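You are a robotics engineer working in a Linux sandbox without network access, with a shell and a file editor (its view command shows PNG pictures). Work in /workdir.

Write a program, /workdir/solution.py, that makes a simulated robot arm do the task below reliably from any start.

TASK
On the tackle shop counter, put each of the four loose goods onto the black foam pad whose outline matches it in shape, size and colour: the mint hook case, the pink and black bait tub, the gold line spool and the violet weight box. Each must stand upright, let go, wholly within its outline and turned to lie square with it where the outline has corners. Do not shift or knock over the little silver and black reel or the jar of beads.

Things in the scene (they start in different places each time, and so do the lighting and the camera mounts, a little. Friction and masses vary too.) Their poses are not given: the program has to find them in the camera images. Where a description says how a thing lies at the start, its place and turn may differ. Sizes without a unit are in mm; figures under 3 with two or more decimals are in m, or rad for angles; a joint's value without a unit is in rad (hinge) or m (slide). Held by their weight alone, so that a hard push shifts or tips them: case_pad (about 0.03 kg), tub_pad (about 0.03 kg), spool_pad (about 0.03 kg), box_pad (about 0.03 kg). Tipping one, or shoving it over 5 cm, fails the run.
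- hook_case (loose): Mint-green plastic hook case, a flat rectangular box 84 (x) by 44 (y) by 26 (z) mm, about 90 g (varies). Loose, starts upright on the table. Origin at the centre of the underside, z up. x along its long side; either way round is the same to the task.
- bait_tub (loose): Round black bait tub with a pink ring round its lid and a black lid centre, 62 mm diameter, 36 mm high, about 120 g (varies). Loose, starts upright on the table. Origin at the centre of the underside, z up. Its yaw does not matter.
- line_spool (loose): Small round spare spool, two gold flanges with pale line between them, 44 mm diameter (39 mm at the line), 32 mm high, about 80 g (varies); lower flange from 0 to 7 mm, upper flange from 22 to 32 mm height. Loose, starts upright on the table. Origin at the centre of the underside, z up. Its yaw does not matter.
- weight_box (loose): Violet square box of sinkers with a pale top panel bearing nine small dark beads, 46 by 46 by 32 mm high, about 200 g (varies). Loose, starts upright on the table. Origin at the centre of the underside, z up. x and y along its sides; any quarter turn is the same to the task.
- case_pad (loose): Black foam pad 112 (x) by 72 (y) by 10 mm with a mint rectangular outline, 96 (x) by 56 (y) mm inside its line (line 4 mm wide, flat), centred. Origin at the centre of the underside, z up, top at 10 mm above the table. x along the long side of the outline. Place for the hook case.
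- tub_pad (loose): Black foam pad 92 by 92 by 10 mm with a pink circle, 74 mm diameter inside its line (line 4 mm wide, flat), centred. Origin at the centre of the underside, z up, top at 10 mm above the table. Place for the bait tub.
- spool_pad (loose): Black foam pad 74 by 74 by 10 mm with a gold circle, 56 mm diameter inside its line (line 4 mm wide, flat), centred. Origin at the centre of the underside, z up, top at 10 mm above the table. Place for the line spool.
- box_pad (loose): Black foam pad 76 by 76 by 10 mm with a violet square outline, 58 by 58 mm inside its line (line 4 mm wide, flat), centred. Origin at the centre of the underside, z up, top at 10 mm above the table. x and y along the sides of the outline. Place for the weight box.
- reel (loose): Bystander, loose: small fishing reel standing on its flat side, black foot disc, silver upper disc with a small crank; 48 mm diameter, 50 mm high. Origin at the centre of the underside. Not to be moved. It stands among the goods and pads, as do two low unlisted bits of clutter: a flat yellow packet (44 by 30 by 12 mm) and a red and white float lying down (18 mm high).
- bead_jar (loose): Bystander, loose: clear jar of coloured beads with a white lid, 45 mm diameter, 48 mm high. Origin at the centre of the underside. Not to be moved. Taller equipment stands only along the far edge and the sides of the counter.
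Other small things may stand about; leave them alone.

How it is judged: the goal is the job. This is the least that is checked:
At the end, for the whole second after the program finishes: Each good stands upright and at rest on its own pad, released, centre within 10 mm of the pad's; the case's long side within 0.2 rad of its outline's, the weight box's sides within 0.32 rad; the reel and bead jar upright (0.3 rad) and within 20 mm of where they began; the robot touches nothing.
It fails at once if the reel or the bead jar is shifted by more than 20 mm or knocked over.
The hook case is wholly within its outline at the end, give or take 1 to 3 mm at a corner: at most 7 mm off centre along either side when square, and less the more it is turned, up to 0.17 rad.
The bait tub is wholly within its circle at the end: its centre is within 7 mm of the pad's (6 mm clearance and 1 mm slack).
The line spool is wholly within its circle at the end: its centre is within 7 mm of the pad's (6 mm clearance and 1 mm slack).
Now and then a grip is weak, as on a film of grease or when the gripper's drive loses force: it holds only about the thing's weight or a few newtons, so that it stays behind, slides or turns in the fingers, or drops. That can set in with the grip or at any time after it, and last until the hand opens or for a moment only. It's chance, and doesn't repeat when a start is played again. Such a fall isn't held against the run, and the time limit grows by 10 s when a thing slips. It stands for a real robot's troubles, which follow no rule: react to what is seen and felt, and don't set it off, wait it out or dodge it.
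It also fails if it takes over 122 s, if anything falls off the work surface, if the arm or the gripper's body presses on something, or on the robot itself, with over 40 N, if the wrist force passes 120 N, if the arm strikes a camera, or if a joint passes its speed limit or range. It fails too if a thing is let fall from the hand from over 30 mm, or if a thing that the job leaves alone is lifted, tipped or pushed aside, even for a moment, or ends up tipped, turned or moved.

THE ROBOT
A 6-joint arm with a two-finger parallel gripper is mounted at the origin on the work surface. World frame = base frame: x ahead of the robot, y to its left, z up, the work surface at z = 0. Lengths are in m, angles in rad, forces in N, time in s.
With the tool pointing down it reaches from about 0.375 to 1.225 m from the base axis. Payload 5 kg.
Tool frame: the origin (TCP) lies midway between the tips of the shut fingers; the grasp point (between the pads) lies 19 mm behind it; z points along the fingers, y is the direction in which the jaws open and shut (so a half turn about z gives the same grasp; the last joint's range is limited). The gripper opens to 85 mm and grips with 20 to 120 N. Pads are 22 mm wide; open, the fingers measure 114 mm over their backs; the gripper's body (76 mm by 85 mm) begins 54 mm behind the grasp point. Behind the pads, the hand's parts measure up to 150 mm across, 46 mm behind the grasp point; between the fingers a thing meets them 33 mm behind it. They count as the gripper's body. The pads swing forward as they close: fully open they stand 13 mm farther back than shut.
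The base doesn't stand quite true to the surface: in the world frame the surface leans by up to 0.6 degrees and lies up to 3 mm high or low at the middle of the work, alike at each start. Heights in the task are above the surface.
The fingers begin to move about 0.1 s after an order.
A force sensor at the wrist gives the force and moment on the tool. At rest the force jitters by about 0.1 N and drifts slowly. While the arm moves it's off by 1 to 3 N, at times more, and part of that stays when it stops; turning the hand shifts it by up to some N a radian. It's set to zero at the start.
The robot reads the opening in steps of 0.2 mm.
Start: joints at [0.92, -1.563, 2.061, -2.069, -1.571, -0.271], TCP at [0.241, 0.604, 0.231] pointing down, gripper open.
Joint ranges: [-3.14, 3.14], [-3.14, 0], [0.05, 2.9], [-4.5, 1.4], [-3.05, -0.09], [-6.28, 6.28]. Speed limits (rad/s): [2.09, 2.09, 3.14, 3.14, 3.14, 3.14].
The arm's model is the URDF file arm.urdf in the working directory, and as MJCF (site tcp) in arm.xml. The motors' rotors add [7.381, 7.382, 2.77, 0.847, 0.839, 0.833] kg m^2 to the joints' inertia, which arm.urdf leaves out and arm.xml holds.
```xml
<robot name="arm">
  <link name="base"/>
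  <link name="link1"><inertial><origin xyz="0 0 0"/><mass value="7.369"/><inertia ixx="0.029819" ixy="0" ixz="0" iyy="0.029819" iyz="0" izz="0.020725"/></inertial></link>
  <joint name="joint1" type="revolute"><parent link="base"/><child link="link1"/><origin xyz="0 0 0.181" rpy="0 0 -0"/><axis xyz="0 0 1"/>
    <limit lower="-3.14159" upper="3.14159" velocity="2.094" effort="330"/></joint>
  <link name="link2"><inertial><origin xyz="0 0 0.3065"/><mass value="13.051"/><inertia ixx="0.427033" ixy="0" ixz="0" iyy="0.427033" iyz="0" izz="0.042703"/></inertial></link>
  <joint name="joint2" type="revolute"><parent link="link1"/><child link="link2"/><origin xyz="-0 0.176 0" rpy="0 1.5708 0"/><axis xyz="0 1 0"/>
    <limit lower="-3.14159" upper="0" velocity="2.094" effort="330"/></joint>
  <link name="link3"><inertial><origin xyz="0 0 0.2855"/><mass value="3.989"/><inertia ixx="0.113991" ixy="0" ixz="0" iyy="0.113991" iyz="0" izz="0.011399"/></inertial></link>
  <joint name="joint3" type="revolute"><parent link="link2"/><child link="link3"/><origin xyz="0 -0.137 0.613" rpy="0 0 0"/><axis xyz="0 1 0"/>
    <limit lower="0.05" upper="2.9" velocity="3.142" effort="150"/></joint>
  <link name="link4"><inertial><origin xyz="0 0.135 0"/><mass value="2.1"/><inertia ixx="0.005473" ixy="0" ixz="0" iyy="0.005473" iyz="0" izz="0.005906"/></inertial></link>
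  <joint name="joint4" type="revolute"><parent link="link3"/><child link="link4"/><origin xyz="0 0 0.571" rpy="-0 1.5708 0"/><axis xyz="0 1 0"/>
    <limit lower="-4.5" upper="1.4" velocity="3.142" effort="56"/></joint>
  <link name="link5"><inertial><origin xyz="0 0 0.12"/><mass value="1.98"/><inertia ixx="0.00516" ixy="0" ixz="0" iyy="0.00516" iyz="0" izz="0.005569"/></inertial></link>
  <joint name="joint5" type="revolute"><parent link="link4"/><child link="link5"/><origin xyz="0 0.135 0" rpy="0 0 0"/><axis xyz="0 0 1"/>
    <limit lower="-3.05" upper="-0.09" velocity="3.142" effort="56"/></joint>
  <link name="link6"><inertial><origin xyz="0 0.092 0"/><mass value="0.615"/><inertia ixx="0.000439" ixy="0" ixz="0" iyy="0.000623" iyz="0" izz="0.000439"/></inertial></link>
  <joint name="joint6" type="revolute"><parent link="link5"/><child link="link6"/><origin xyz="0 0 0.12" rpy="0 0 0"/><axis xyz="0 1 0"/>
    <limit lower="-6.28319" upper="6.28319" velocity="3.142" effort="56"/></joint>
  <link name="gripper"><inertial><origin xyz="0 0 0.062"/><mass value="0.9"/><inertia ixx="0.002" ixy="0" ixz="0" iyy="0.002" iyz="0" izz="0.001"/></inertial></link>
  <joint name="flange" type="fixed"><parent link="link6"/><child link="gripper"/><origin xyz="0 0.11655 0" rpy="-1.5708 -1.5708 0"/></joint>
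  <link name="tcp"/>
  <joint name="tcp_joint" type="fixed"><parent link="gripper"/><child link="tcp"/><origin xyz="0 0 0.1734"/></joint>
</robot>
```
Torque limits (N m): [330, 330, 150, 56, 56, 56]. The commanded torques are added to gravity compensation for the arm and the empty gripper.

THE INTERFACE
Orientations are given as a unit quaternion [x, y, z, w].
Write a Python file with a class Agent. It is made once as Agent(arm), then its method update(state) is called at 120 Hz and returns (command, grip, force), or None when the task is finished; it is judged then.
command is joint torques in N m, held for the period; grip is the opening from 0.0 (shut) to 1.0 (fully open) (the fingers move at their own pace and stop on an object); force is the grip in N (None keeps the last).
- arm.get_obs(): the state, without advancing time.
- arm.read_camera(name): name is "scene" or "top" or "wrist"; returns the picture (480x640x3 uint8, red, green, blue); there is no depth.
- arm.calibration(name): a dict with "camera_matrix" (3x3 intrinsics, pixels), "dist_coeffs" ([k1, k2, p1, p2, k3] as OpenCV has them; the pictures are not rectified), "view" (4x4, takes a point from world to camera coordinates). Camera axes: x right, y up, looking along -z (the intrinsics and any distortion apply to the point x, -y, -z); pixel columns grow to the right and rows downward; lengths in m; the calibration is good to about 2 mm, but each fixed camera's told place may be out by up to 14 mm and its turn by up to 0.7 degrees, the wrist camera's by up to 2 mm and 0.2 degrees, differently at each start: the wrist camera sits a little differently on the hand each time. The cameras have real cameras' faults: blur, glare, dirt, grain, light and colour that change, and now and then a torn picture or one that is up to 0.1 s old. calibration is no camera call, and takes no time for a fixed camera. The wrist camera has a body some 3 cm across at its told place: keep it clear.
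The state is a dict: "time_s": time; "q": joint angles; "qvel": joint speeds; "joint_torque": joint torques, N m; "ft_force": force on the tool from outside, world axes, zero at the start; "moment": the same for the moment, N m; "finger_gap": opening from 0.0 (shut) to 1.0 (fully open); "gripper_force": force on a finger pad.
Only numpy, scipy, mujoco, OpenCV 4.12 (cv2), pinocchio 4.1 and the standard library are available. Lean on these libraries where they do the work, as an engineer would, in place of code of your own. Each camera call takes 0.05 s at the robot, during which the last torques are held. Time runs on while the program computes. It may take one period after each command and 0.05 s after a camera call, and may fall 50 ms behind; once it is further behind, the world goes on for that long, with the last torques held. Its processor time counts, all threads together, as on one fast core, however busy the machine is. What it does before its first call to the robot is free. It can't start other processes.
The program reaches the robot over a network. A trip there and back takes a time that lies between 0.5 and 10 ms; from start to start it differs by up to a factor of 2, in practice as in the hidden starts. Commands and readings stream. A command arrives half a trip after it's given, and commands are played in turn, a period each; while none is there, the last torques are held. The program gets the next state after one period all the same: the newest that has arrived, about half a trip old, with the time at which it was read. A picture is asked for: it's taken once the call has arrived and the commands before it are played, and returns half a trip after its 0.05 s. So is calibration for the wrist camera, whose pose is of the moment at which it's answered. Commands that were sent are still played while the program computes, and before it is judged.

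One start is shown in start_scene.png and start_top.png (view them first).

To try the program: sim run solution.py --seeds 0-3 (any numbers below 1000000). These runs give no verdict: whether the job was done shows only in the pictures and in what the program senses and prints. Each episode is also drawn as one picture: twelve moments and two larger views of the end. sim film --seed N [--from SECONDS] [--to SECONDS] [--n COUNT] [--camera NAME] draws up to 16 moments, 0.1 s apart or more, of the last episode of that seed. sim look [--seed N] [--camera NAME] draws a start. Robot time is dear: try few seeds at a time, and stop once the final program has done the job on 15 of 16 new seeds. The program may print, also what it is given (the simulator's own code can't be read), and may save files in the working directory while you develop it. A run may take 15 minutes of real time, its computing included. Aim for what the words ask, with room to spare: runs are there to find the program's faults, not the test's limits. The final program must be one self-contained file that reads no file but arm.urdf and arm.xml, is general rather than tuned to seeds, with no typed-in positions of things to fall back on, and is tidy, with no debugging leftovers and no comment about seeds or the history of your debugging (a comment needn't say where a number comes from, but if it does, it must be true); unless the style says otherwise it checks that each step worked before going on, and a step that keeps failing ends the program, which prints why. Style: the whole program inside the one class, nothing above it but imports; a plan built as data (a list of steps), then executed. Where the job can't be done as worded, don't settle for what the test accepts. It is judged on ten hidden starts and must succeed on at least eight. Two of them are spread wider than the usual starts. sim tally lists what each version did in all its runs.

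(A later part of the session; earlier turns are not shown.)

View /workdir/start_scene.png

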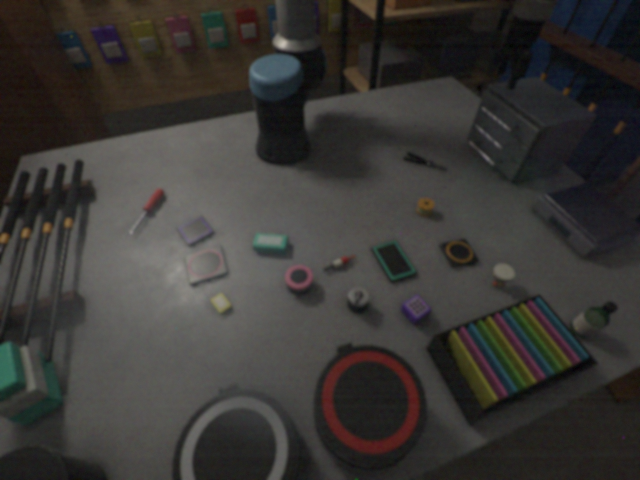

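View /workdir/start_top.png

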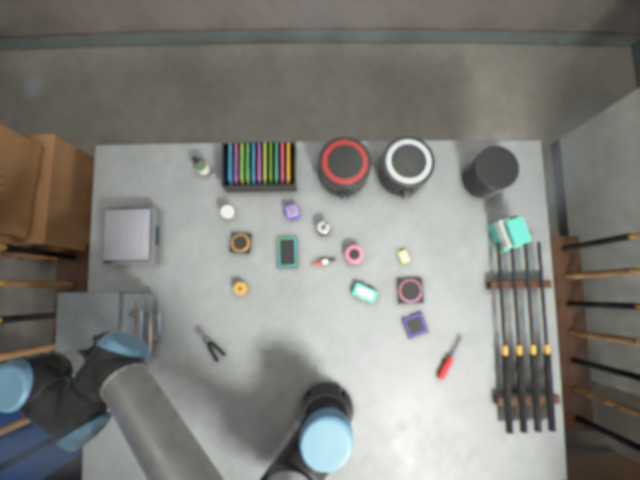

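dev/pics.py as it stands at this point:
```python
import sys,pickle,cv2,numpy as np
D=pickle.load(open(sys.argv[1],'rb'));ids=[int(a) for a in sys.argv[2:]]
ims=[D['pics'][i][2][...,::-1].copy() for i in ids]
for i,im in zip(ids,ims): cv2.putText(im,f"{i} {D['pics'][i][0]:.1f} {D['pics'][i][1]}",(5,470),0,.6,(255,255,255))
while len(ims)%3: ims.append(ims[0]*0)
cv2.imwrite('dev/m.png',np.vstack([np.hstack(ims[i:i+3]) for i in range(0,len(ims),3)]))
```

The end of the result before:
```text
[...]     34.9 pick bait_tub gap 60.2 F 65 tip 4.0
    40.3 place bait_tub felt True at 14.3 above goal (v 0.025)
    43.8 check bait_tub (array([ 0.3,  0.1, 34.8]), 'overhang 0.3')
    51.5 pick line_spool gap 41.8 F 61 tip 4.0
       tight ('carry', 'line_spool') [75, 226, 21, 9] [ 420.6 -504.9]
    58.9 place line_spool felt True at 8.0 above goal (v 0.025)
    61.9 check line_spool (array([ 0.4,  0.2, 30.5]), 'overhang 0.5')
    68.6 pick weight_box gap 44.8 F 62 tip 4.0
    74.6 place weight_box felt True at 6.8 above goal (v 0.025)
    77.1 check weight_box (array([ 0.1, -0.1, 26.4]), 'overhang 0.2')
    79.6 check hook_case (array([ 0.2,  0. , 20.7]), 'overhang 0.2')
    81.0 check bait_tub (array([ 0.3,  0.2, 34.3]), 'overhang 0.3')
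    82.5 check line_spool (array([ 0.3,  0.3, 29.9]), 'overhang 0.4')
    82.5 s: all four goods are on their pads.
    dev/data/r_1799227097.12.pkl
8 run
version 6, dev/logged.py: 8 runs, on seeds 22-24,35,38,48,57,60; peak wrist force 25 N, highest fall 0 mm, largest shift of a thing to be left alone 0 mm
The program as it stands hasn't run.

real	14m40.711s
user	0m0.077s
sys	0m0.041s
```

```bash
cd /workdir; ls -la dev/data/r_1799226820.43.pkl; ls pics/film*_24*; cat > dev/salv.py <<'E'
import pickle,numpy as np
u=pickle._Unpickler(open('dev/data/r_1799226820.43.pkl','rb'))
try: u.load()
except Exception as e: print(type(e))
vals=list(u.memo.values())
L=[v for v in vals if isinstance(v,np.ndarray) and v.ndim==2 and v.shape[1]==16][0]
pics=[v for v in vals if isinstance(v,tuple) and len(v)==5 and isinstance(v[2],np.ndarray) and v[2].shape==(480,640,3)]
print(len(pics),[int(np.median(p[2][:285])) for p in pics])
pickle.dump(dict(L=L,pics=pics),open('dev/data/x24.pkl','wb'))
e=abs(L[:,4:10]).max(1);dt=np.diff(L[:,0]);print([(round(L[i,0],2),round(e[i]*1e3,1)) for i in np.argsort(-e)[:10]]);print([(round(L[i,0],2),round(dt[i],2)) for i in np.argsort(-dt)[:10]])
f=np.linalg.norm(L[:,10:13],axis=1);print([(round(L[i,0],2),round(f[i],1)) for i in np.argsort(-f)[:10]])
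E
python dev/salv.py; python dev/pics.py dev/data/x24.pkl 37 38 39 40 41 46 20 21 57 58 59 62; cp pics/film*_24.png dev/f.png
```

View /workdir/dev/m.png

View /workdir/dev/f.png

```text
-rw-r--r-- 1 agent agent 67108864 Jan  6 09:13 dev/data/r_1799226820.43.pkl
pics/film_20_24.png
<class 'EOFError'>
70 [190, 187, 194, 187, 180, 188, 172, 170, 173, 177, 182, 154, 186, 204, 177, 161, 182, 154, 131, 198, 126, 194, 187, 120, 160, 192, 158, 202, 202, 172, 181, 202, 147, 194, 202, 120, 190, 192, 172, 198, 196, 155, 203, 196, 169, 203, 156, 196, 172, 204, 174, 145, 190, 201, 203, 197, 182, 197, 155, 197, 160, 196, 220, 190, 188, 189, 117, 194, 183, 168]
[(np.float64(104.18), np.float64(1607.6)), (np.float64(104.17), np.float64(1606.8)), (np.float64(104.18), np.float64(1606.0)), (np.float64(104.16), np.float64(1603.3)), (np.float64(104.19), np.float64(1601.9)), (np.float64(104.15), np.float64(1597.3)), (np.float64(104.2), np.float64(1595.3)), (np.float64(104.14), np.float64(1588.8)), (np.float64(104.21), np.float64(1586.1)), (np.float64(104.13), np.float64(1577.9))]
[(np.float64(103.78), np.float64(0.35)), (np.float64(99.48), np.float64(0.22)), (np.float64(105.08), np.float64(0.17)), (np.float64(97.32), np.float64(0.16)), (np.float64(98.94), np.float64(0.15)), (np.float64(99.7), np.float64(0.15)), (np.float64(127.1), np.float64(0.13)), (np.float64(100.74), np.float64(0.12)), (np.float64(102.45), np.float64(0.12)), (np.float64(100.88), np.float64(0.12))]
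[(np.float64(122.28), np.float64(59.1)), (np.float64(34.03), np.float64(52.4)), (np.float64(24.98), np.float64(51.7)), (np.float64(124.9), np.float64(48.6)), (np.float64(87.4), np.float64(47.2)), (np.float64(101.0), np.float64(43.6)), (np.float64(79.97), np.float64(43.4)), (np.float64(50.07), np.float64(42.5)), (np.float64(104.13), np.float64(41.4)), (np.float64(75.49), np.float64(41.4))]
```

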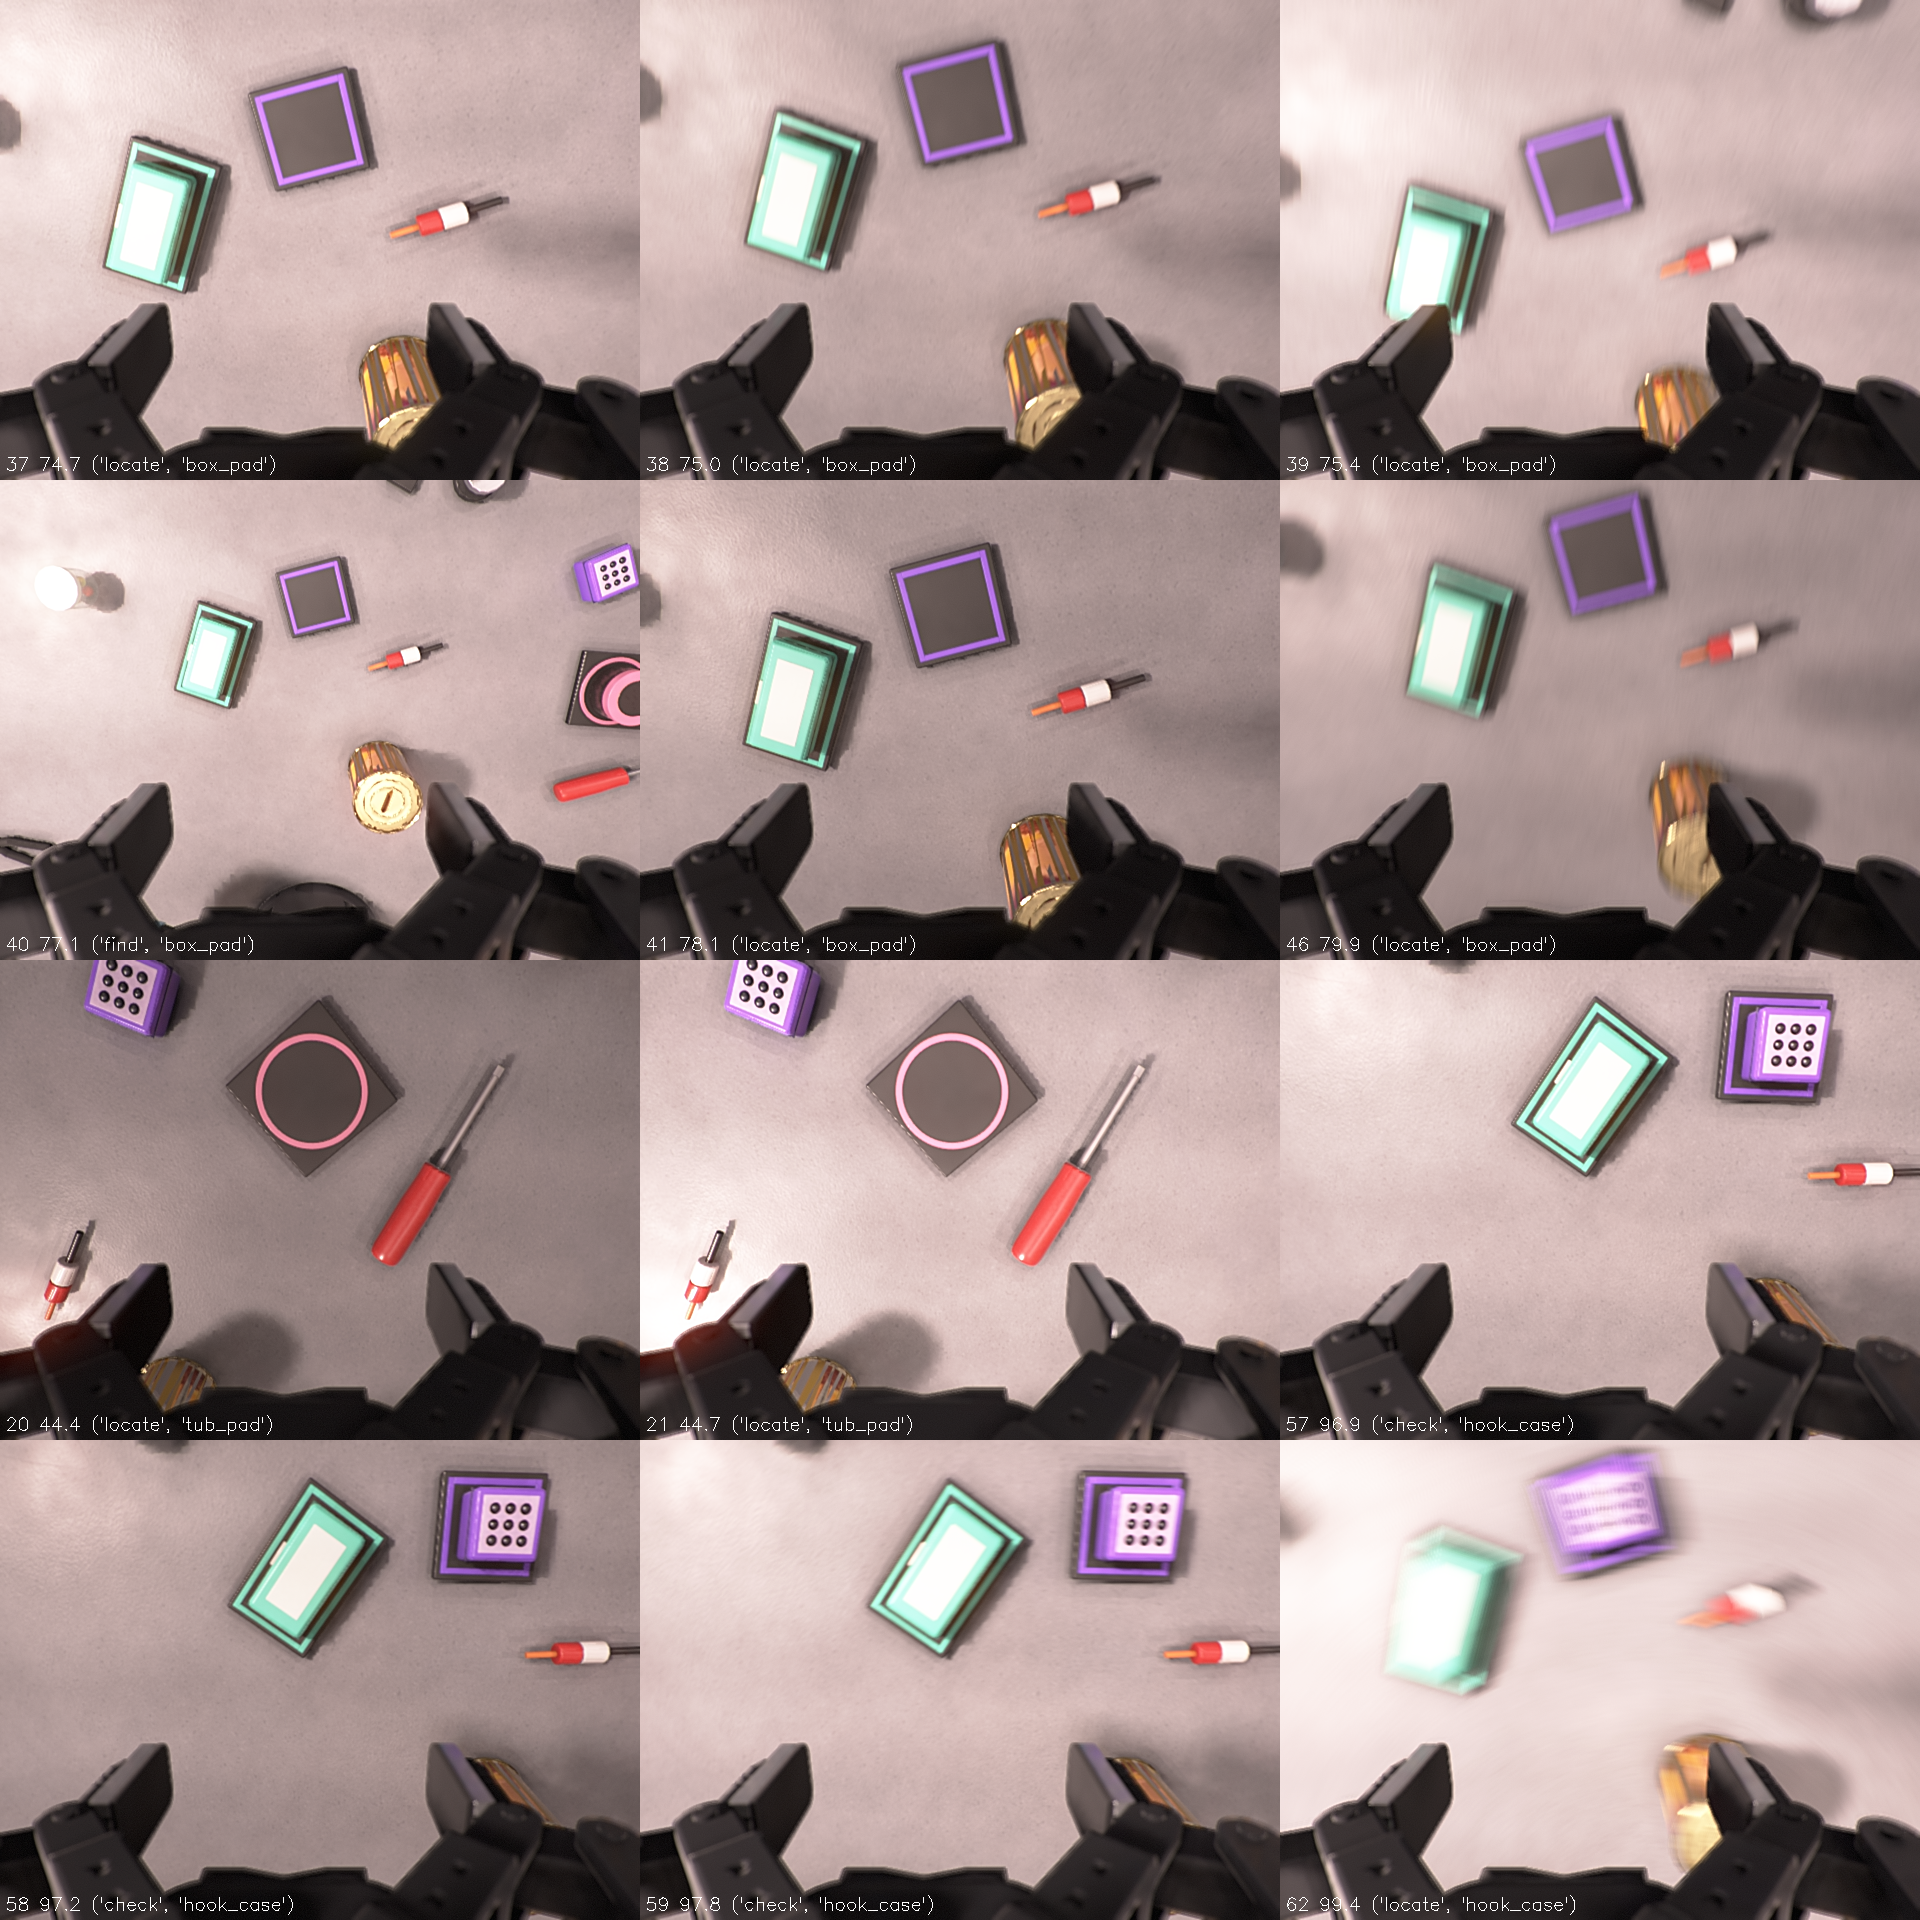

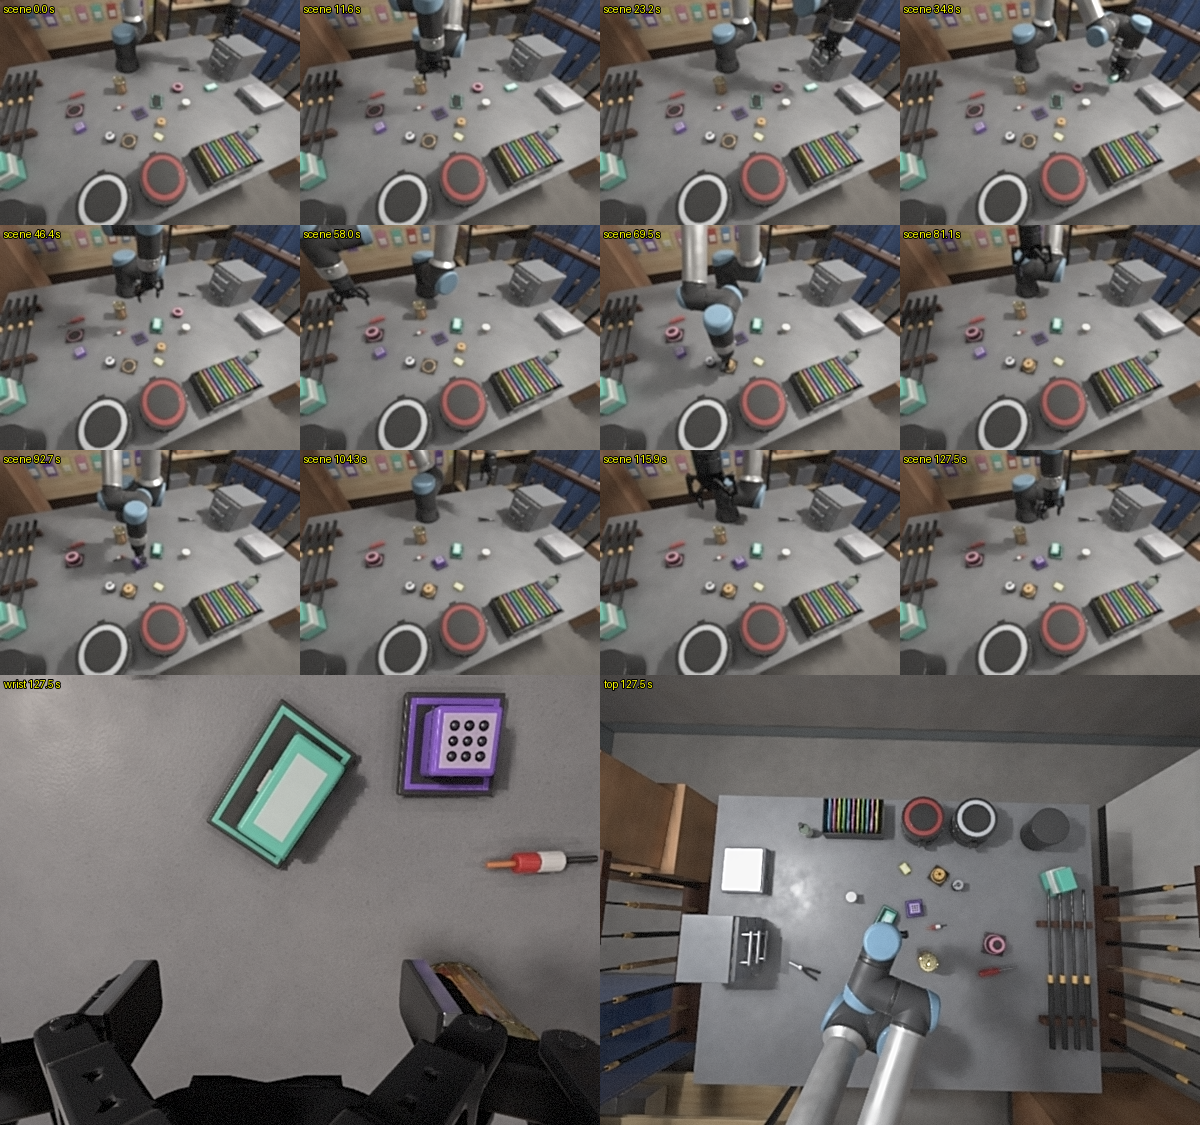

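```bash
cd /workdir; python - <<'E'
import pickle,glob,numpy as np
np.set_printoptions(precision=1,suppress=True,linewidth=200)
L=pickle.load(open('dev/data/x24.pkl','rb'))['L']
for r in L[(L[:,0]>73.3)&(L[:,0]<75.1)]: print(f'{r[0]:.3f}',r[4:10]*1e3,r[10:13])
for r in L[(L[:,0]>33.98)&(L[:,0]<34.1)]: print(f'{r[0]:.3f}',r[10:13],r[13]*1e3,r[14])
np.set_printoptions(precision=2)
for f in sorted(glob.glob('dev/data/s_*'))[:3]:
    S=pickle.load(open(f,'rb'))['log'];rest=abs(S[:,7:13]).max(1)==0
    idx=np.where(rest)[0];segs=[g for g in np.split(idx,np.where(np.diff(idx)>1)[0]+1) if len(g)>30]
    for g in segs[::3]: g=g[15:-2];print('tau',S[g,13:19].mean(0),'sd',S[g,13:19].std(0),'v sd',S[g,22:28].std(0)*1e3,'e sd',S[g,1:7].std(0)*1e3)
for f in sorted(glob.glob('dev/data/r_*')):
    try: D=pickle.load(open(f,'rb'))
    except: continue
    L=D['L'];e=abs(L[:,4:10]).max(1);print(f,round(e.max()*1e3,1),L[e.argmax(),0].round(1),np.diff(L[:,0]).max().round(2))
E
```

```text
73.308 [ 0.1 -0.4  0.3  0.3  0.  -0.1] [ 0.5  0.7 -0.3]
73.317 [ 0.1 -0.4  0.3  0.3  0.  -0.1] [ 0.8  0.3 -0.4]
73.325 [ 0.  -0.4  0.3  0.2 -0.  -0.1] [ 0.8  0.5 -0.2]
73.333 [ 0.  -0.3  0.3  0.2 -0.  -0. ] [ 0.6  0.8 -0.3]
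73.342 [ 0.  -0.3  0.2  0.2 -0.  -0. ] [ 0.4  0.7 -0.4]
73.350 [ 0.  -0.2  0.2  0.2 -0.   0. ] [ 0.6  0.6 -0.3]
73.358 [ 0.  -0.2  0.1  0.1 -0.   0. ] [ 0.7  0.7 -0.3]
73.367 [-0.  -0.1  0.2  0.1  0.   0. ] [ 0.7  0.8 -0.1]
73.375 [ 0.1 -0.1  0.1  0.1  0.   0.1] [ 0.7  0.8 -0.3]
73.383 [ 0.  -0.1  0.   0.   0.   0.1] [ 0.7  0.9 -0.2]
73.392 [ 0.   0.  -0.  -0.   0.   0.1] [ 0.7  1.  -0.3]
73.400 [ 0.1  0.   0.  -0.1  0.   0.1] [ 0.7  1.1 -0.6]
73.408 [ 0.   0.1 -0.  -0.1  0.   0.1] [ 0.6  0.6 -0.5]
73.417 [ 0.   0.1 -0.  -0.1  0.   0.1] [ 0.6  0.6 -0.4]
73.425 [ 0.   0.2 -0.1 -0.1 -0.   0.2] [ 0.5  0.8 -0.4]
73.433 [ 0.   0.2 -0.1 -0.1 -0.   0.2] [ 0.5  0.8 -0.3]
73.442 [ 0.1  0.2 -0.1 -0.1  0.   0.2] [ 0.6  0.7 -0.4]
73.450 [ 0.1  0.2 -0.1 -0.1  0.   0.3] [ 0.7  0.7 -0.4]
73.458 [ 0.1  0.2 -0.1 -0.1  0.   0.2] [ 0.5  0.8 -0.2]
73.467 [ 0.1  0.3 -0.1 -0.1  0.   0.2] [ 0.7  0.7 -0.3]
73.525 [ 0.2  0.6 -0.3 -0.3 -0.   0.5] [ 0.4  0.7 -0.4]
73.533 [ 0.2  0.8 -0.4 -0.4 -0.   0.5] [ 0.6  0.8 -0.2]
73.600 [ 0.4  1.7 -1.  -0.9 -0.1  1. ] [-0.1  0.7 -0.4]
73.608 [ 0.5  1.8 -1.1 -0.9 -0.1  1. ] [ 0.3  0.9 -0.4]
73.667 [ 0.6  2.8 -1.8 -1.4 -0.2  1.5] [-0.4  0.3 -0.4]
73.675 [ 0.6  2.8 -1.8 -1.5 -0.3  1.5] [ 0.   1.  -0.6]
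73.683 [ 0.6  2.8 -1.8 -1.4 -0.2  1.6] [ 0.   0.3 -0.4]
73.692 [ 0.6  2.8 -1.8 -1.4 -0.2  1.5] [-0.2  0.5 -0.4]
73.700 [ 0.6  2.7 -1.8 -1.4 -0.2  1.5] [ 0.   0.5 -0.4]
73.708 [ 0.5  2.5 -1.7 -1.3 -0.2  1.4] [-0.6  0.1 -0.6]
73.717 [ 0.5  2.3 -1.5 -1.2 -0.3  1.3] [ 0.   0.3 -0.6]
73.725 [ 0.5  2.1 -1.4 -1.1 -0.2  1.2] [ 0.2 -0.1 -0.7]
73.733 [ 0.4  1.9 -1.3 -1.  -0.2  1.1] [ 0.2  0.2 -0.5]
73.742 [ 0.4  1.7 -1.1 -0.9 -0.2  1. ] [ 0.1  0.5 -0.5]
73.750 [ 0.3  1.4 -1.  -0.7 -0.1  0.9] [ 0.5  0.2 -0.1]
73.758 [ 0.2  1.2 -0.9 -0.6 -0.1  0.7] [ 0.7  0.5 -0.1]
73.767 [ 0.2  1.  -0.7 -0.5 -0.1  0.6] [ 0.6  0.5 -0.3]
73.775 [ 0.1  0.8 -0.6 -0.5 -0.1  0.5] [ 0.7  0.2 -0.4]
73.783 [ 0.1  0.7 -0.5 -0.4 -0.1  0.4] [ 0.6  0.2 -0.1]
73.792 [ 0.1  0.5 -0.4 -0.3 -0.1  0.3] [ 0.6  0.2 -0.1]
73.800 [ 0.   0.4 -0.3 -0.2 -0.1  0.2] [0.6 0.3 0. ]
73.808 [-0.   0.3 -0.2 -0.1 -0.1  0.1] [ 0.7  0.3 -0.1]
73.817 [-0.   0.2 -0.1 -0.1 -0.   0.1] [ 0.6  0.7 -0.2]
73.825 [-0.   0.  -0.1 -0.  -0.  -0. ] [ 0.5  0.5 -0.3]
73.833 [-0.1 -0.1  0.1 -0.   0.  -0. ] [ 0.3  0.6 -0.3]
73.842 [-0.  -0.2  0.1  0.1  0.  -0.1] [ 0.1  0.7 -0.2]
73.900 [-0.4 -1.4  1.   0.7  0.1 -0.8] [ 0.4  0.2 -0.1]
73.908 [-0.4 -1.7  1.1  0.8  0.1 -1. ] [0.2 0.  0. ]
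73.967 [-0.8 -3.7  2.6  1.9  0.3 -2.3] [ 1.1 -0.2  0.2]
73.975 [-0.9 -4.   2.8  2.   0.3 -2.4] [ 0.7 -0.6  0.6]
74.033 [-1.4 -6.2  4.2  3.1  0.5 -3.6] [ 1.8 -0.3  0.2]
74.042 [-1.4 -6.3  4.3  3.2  0.5 -3.7] [ 1.  -1.5  1. ]
74.050 [-1.5 -6.3  4.3  3.2  0.5 -3.7] [0.8 1.  0.3]
74.058 [-1.4 -6.2  4.2  3.1  0.6 -3.7] [ 0.8 -0.  -0. ]
74.067 [-1.4 -6.   4.   3.   0.5 -3.5] [ 0.5 -0.3 -0.2]
74.075 [-1.3 -5.7  3.8  2.9  0.5 -3.4] [1.5 0.4 0.3]
74.083 [-1.2 -5.2  3.5  2.6  0.4 -3.1] [0.6 0.1 0.4]
74.092 [-1.1 -4.7  3.1  2.4  0.4 -2.8] [0.2 1.2 0. ]
74.100 [-1.  -4.3  2.8  2.1  0.4 -2.5] [0.  1.2 0. ]
74.108 [-0.9 -3.7  2.5  1.9  0.4 -2.2] [ 0.5  0.8 -0.4]
74.117 [-0.8 -3.2  2.2  1.7  0.3 -1.9] [ 0.   0.8 -0.5]
74.125 [-0.7 -2.8  1.8  1.4  0.3 -1.6] [ 0.1  0.8 -0.3]
74.133 [-0.6 -2.3  1.5  1.2  0.2 -1.4] [-0.1  0.5 -0.2]
74.142 [-0.5 -1.9  1.3  1.   0.2 -1.2] [-0.2  0.7 -0.9]
74.150 [-0.4 -1.5  1.   0.8  0.2 -0.9] [-0.   0.4 -0.8]
74.158 [-0.3 -1.2  0.8  0.6  0.2 -0.7] [ 0.2  0.5 -0.2]
74.167 [-0.3 -0.9  0.6  0.4  0.1 -0.5] [ 0.4  0.4 -0.2]
74.175 [-0.2 -0.6  0.4  0.3  0.1 -0.3] [ 0.   0.2 -0.2]
74.183 [-0.2 -0.3  0.2  0.2  0.  -0.2] [ 0.1  0.2 -0.2]
74.192 [-0.1 -0.1  0.1  0.1  0.  -0. ] [ 0.3  0.5 -0.1]
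74.200 [-0.   0.1 -0.1 -0.1 -0.   0.1] [0.  0.7 0.1]
74.208 [ 0.   0.3 -0.2 -0.2 -0.   0.2] [0.6 0.7 0. ]
74.267 [ 0.8  3.2 -2.1 -1.7 -0.3  1.9] [-0.5  1.  -0.1]
74.275 [ 0.9  3.8 -2.4 -2.  -0.4  2.2] [-0.   1.5 -0.1]
74.342 [ 2.4  9.4 -6.2 -4.8 -0.8  5.7] [-2.5  0.3 -1. ]
74.350 [ 2.5 10.  -6.5 -5.1 -0.8  6. ] [-1.1  2.2 -1.6]
74.358 [ 2.7 10.4 -6.8 -5.3 -0.8  6.2] [-3.3  0.2 -1.4]
74.367 [ 2.7 10.5 -6.8 -5.4 -0.9  6.3] [-2.4  2.7 -1.5]
74.375 [ 2.7 10.4 -6.7 -5.3 -0.9  6.2] [-0.9  1.  -0.9]
74.383 [ 2.6 10.1 -6.5 -5.  -0.8  6. ] [-3.3  0.7 -1. ]
74.392 [ 2.4  9.4 -6.1 -4.8 -0.8  5.6] [-0.5  2.7 -0.5]
74.400 [ 2.2  8.6 -5.5 -4.3 -0.7  5.2] [ 0.3  0.4 -0.7]
74.408 [ 2.   7.8 -5.  -3.9 -0.6  4.7] [-0.   0.2 -0.5]
74.417 [ 1.8  7.  -4.5 -3.5 -0.6  4.3] [ 0.1  1.2 -0.2]
74.425 [ 1.6  6.2 -3.9 -3.1 -0.5  3.8] [0.4 0.9 0. ]
74.433 [ 1.5  5.4 -3.4 -2.7 -0.4  3.3] [ 0.8  0.1 -0.3]
74.442 [ 1.3  4.6 -3.  -2.3 -0.4  2.8] [ 0.2  0.1 -0.2]
74.450 [ 1.1  3.9 -2.5 -2.  -0.3  2.4] [ 0.4  0.6 -0.2]
74.458 [ 0.9  3.2 -2.1 -1.6 -0.3  2. ] [ 0.8  0.1 -0.2]
74.467 [ 0.7  2.6 -1.6 -1.3 -0.2  1.7] [ 0.6  0.2 -0.5]
74.475 [ 0.6  2.1 -1.4 -1.  -0.1  1.3] [0.7 0.1 0.1]
74.483 [ 0.5  1.6 -1.  -0.8 -0.1  1. ] [1.  0.2 0. ]
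74.492 [ 0.3  1.1 -0.7 -0.5 -0.1  0.7] [ 0.6 -0.3 -0.1]
74.500 [ 0.2  0.6 -0.4 -0.3 -0.   0.4] [ 0.4 -0.  -0.3]
74.508 [ 0.1  0.2 -0.2 -0.1 -0.   0.2] [ 0.3 -0.2  0.1]
74.517 [ 0.  -0.1  0.   0.1 -0.  -0. ] [-0.5 -0.2  0.2]
74.575 [-1.3 -4.9  3.1  2.5  0.3 -2.9] [ 1.  -0.1  0.1]
74.583 [-1.5 -5.7  3.6  2.8  0.4 -3.5] [ 0.  -0.7  0.4]
74.642 [ -3.5 -13.3   8.4   6.6   0.9  -8. ] [5.5 0.6 0. ]
74.650 [ -3.7 -14.1   9.    7.    1.   -8.5] [ 3.1 -2.6  1.3]
74.708 [ -5.9 -21.8  13.9  10.8   1.6 -13.2] [ 8.1 -0.9  0.9]
74.717 [ -6.  -22.3  14.1  11.1   1.7 -13.6] [ 4.4 -5.3  2.3]
74.725 [ -6.2 -22.3  14.   11.1   1.6 -13.7] [3.6 3.1 0.4]
74.733 [ -6.  -21.9  13.7  10.9   1.7 -13.5] [ 3.8 -0.7 -0.2]
74.742 [ -6.  -21.2  13.2  10.5   1.6 -13.1] [ 1.9 -1.3 -0.1]
74.750 [ -5.7 -20.   12.4   9.9   1.5 -12.4] [5.2 1.2 0.5]
74.758 [ -5.3 -18.4  11.4   9.2   1.5 -11.5] [ 1.1 -1.9  0.5]
74.767 [ -4.9 -16.7  10.3   8.3   1.3 -10.4] [-0.1  0.4  0.2]
74.775 [ -4.4 -14.9   9.2   7.5   1.2  -9.4] [-0.   0.3 -0. ]
74.783 [ -3.8 -13.1   8.1   6.6   1.   -8.3] [-0.3 -0.8 -0.5]
74.792 [ -3.4 -11.4   7.    5.7   0.9  -7.2] [-0.8 -0.6 -0.6]
74.800 [-2.9 -9.7  6.   4.9  0.8 -6.2] [-1.1  0.3 -0.9]
74.808 [-2.5 -8.1  5.   4.1  0.7 -5.2] [-1.  -0.2 -1. ]
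74.817 [-2.  -6.7  4.1  3.4  0.6 -4.3] [-1.4  0.4 -0.8]
74.825 [-1.7 -5.3  3.3  2.7  0.5 -3.5] [-1.8  0.7 -0.7]
74.833 [-1.3 -4.1  2.5  2.1  0.4 -2.7] [-1.5  0.6 -0.7]
74.842 [-1.  -2.9  1.8  1.6  0.3 -2. ] [-1.3  1.2 -1. ]
74.850 [-0.7 -1.9  1.2  1.   0.2 -1.4] [-0.9  1.1 -1.2]
74.858 [-0.4 -1.   0.6  0.6  0.2 -0.7] [-0.7  1.2 -1.1]
74.867 [-0.2 -0.2  0.1  0.2  0.1 -0.2] [-0.7  0.8 -1.6]
74.875 [ 0.1  0.6 -0.3 -0.2  0.1  0.2] [-0.8  0.5 -1.4]
74.883 [ 0.3  1.3 -0.8 -0.6 -0.   0.7] [ 1.7  0.5 -1. ]
74.942 [ 3.3 11.5 -7.1 -5.7 -0.9  7.2] [-0.3  0.6 -0. ]
74.950 [ 3.8 13.2 -8.2 -6.6 -1.   8.4] [ 0.9  1.9 -0.8]
75.017 [  9.7  33.4 -20.5 -16.6  -2.4  21. ] [-8.4  0.4 -1.7]
75.025 [ 10.2  35.4 -21.6 -17.7  -2.7  22.4] [-3.5  6.9 -3.2]
75.083 [ 15.7  54.2 -33.  -26.9  -4.   34. ] [-17.7   4.4  -2.1]
75.092 [ 15.9  55.1 -33.6 -27.5  -4.2  34.8] [-9.6 15.8 -6.3]
33.983 [ 0.8  0.3 -0.2] 49.76580796252927 0.0
33.992 [ 0.9  0.4 -0.2] 48.52166276346605 0.0
34.000 [ 1.   0.3 -0. ] 47.27751756440281 0.0
34.008 [ 0.9  0.3 -0. ] 46.03337236533958 0.0
34.017 [ 0.9  0.4 -0. ] 44.78922716627634 0.0
34.025 [-3.3  0.4  5.5] 43.54508196721312 4.123307727277279
34.033 [-12.6  -9.4  50. ] 42.79859484777518 50.85933029651642
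34.042 [3.8 1.8 4.9] 42.549765807962544 62.75589108467102
34.050 [0.8 2.2 0.3] 42.549765807962544 62.704728841781616
34.058 [ 1.3  0.4 -1.4] 42.549765807962544 62.678160667419434
34.067 [ 1.  -0.2 -0.5] 42.549765807962544 62.67616152763367
34.075 [ 0.5  1.  -0.1] 42.549765807962544 62.68311381340027
34.083 [ 0.6  1.1 -0.7] 42.549765807962544 62.68444061279297
34.092 [0.8 0.3 4.2] 42.549765807962544 63.528456687927246
tau [ 0.03  0.04 -0.01  0.01  0.   -0.  ] sd [0.78 0.79 0.45 0.06 0.06 0.04] v sd [1.81 1.2  1.76 1.23 1.53 1.05] e sd [0.07 0.03 0.02 0.03 0.04 0.03]
tau [-0.03  0.01  0.03  0.01 -0.    0.  ] sd [0.69 0.94 0.29 0.06 0.06 0.06] v sd [1.61 1.61 0.97 1.56 1.53 1.77] e sd [0.05 0.03 0.03 0.02 0.03 0.03]
tau [-0.05  0.1   0.02 -0.   -0.    0.  ] sd [0.63 0.67 0.36 0.07 0.06 0.05] v sd [1.41 1.28 1.35 1.39 1.55 1.52] e sd [0.06 0.03 0.03 0.03 0.02 0.02]
tau [-0.01  0.02  0.02  0.    0.   -0.  ] sd [0.66 0.58 0.53 0.07 0.06 0.05] v sd [1.55 1.14 2.15 1.35 1.41 1.33] e sd [0.05 0.02 0.03 0.03 0.03 0.03]
tau [ 0.01  0.03  0.05  0.    0.01 -0.  ] sd [0.53 0.7  0.37 0.06 0.05 0.06] v sd [1.24 1.32 1.48 1.29 1.38 1.65] e sd [0.07 0.02 0.03 0.02 0.04 0.03]
tau [ 0.06 -0.13 -0.05 -0.01  0.   -0.  ] sd [0.55 0.99 0.48 0.06 0.06 0.05] v sd [1.31 1.71 1.76 1.25 1.57 1.53] e sd [0.03 0.04 0.03 0.02 0.03 0.02]
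tau [-0.13  0.   -0.01 -0.   -0.01  0.  ] sd [0.62 0.81 0.4  0.07 0.05 0.06] v sd [1.54 1.55 1.75 1.56 1.19 1.64] e sd [0.06 0.02 0.04 0.02 0.02 0.03]
tau [-0.04  0.02 -0.02 -0.   -0.    0.01] sd [0.69 0.71 0.46 0.08 0.05 0.07] v sd [1.64 1.25 1.85 1.61 1.37 1.82] e sd [0.03 0.03 0.03 0.02 0.02 0.04]
tau [-0.02  0.03 -0.01  0.   -0.01  0.  ] sd [0.56 0.66 0.25 0.05 0.05 0.06] v sd [1.27 1.13 0.98 1.29 1.48 1.67] e sd [0.06 0.03 0.03 0.04 0.03 0.04]
tau [ 0.04 -0.09 -0.02 -0.01 -0.   -0.  ] sd [0.66 0.76 0.43 0.09 0.05 0.04] v sd [1.53 1.34 1.78 1.94 1.39 1.12] e sd [0.07 0.03 0.03 0.04 0.02 0.04]
tau [-0.07  0.11  0.01 -0.    0.    0.  ] sd [0.92 0.88 0.4  0.08 0.05 0.06] v sd [2.08 1.65 1.55 1.88 1.49 1.81] e sd [0.03 0.03 0.04 0.02 0.03 0.03]
tau [-0.08  0.02  0.    0.    0.    0.  ] sd [0.76 0.73 0.57 0.09 0.05 0.05] v sd [1.85 1.44 2.17 1.72 1.34 1.38] e sd [0.04 0.03 0.03 0.02 0.03 0.02]
dev/data/r_1799224274.16.pkl 2.1 42.4 0.08
dev/data/r_1799224825.11.pkl 2.2 41.1 0.08
dev/data/r_1799224870.99.pkl 6.7 15.9 0.11
dev/data/r_1799224918.36.pkl 2.4 31.3 0.08
dev/data/r_1799224979.70.pkl 3.2 40.0 0.08
dev/data/r_1799226501.68.pkl 2.1 30.3 0.08
dev/data/r_1799226515.07.pkl 4.0 58.5 0.08
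dev/data/r_1799226543.24.pkl 4.8 44.3 0.07
dev/data/r_1799226806.45.pkl 3.1 45.7 0.11
dev/data/r_1799226816.36.pkl 2.6 44.7 0.07
dev/data/r_1799226816.45.pkl 2.0 52.0 0.08
dev/data/r_1799227097.12.pkl 2.1 39.0 0.08
```

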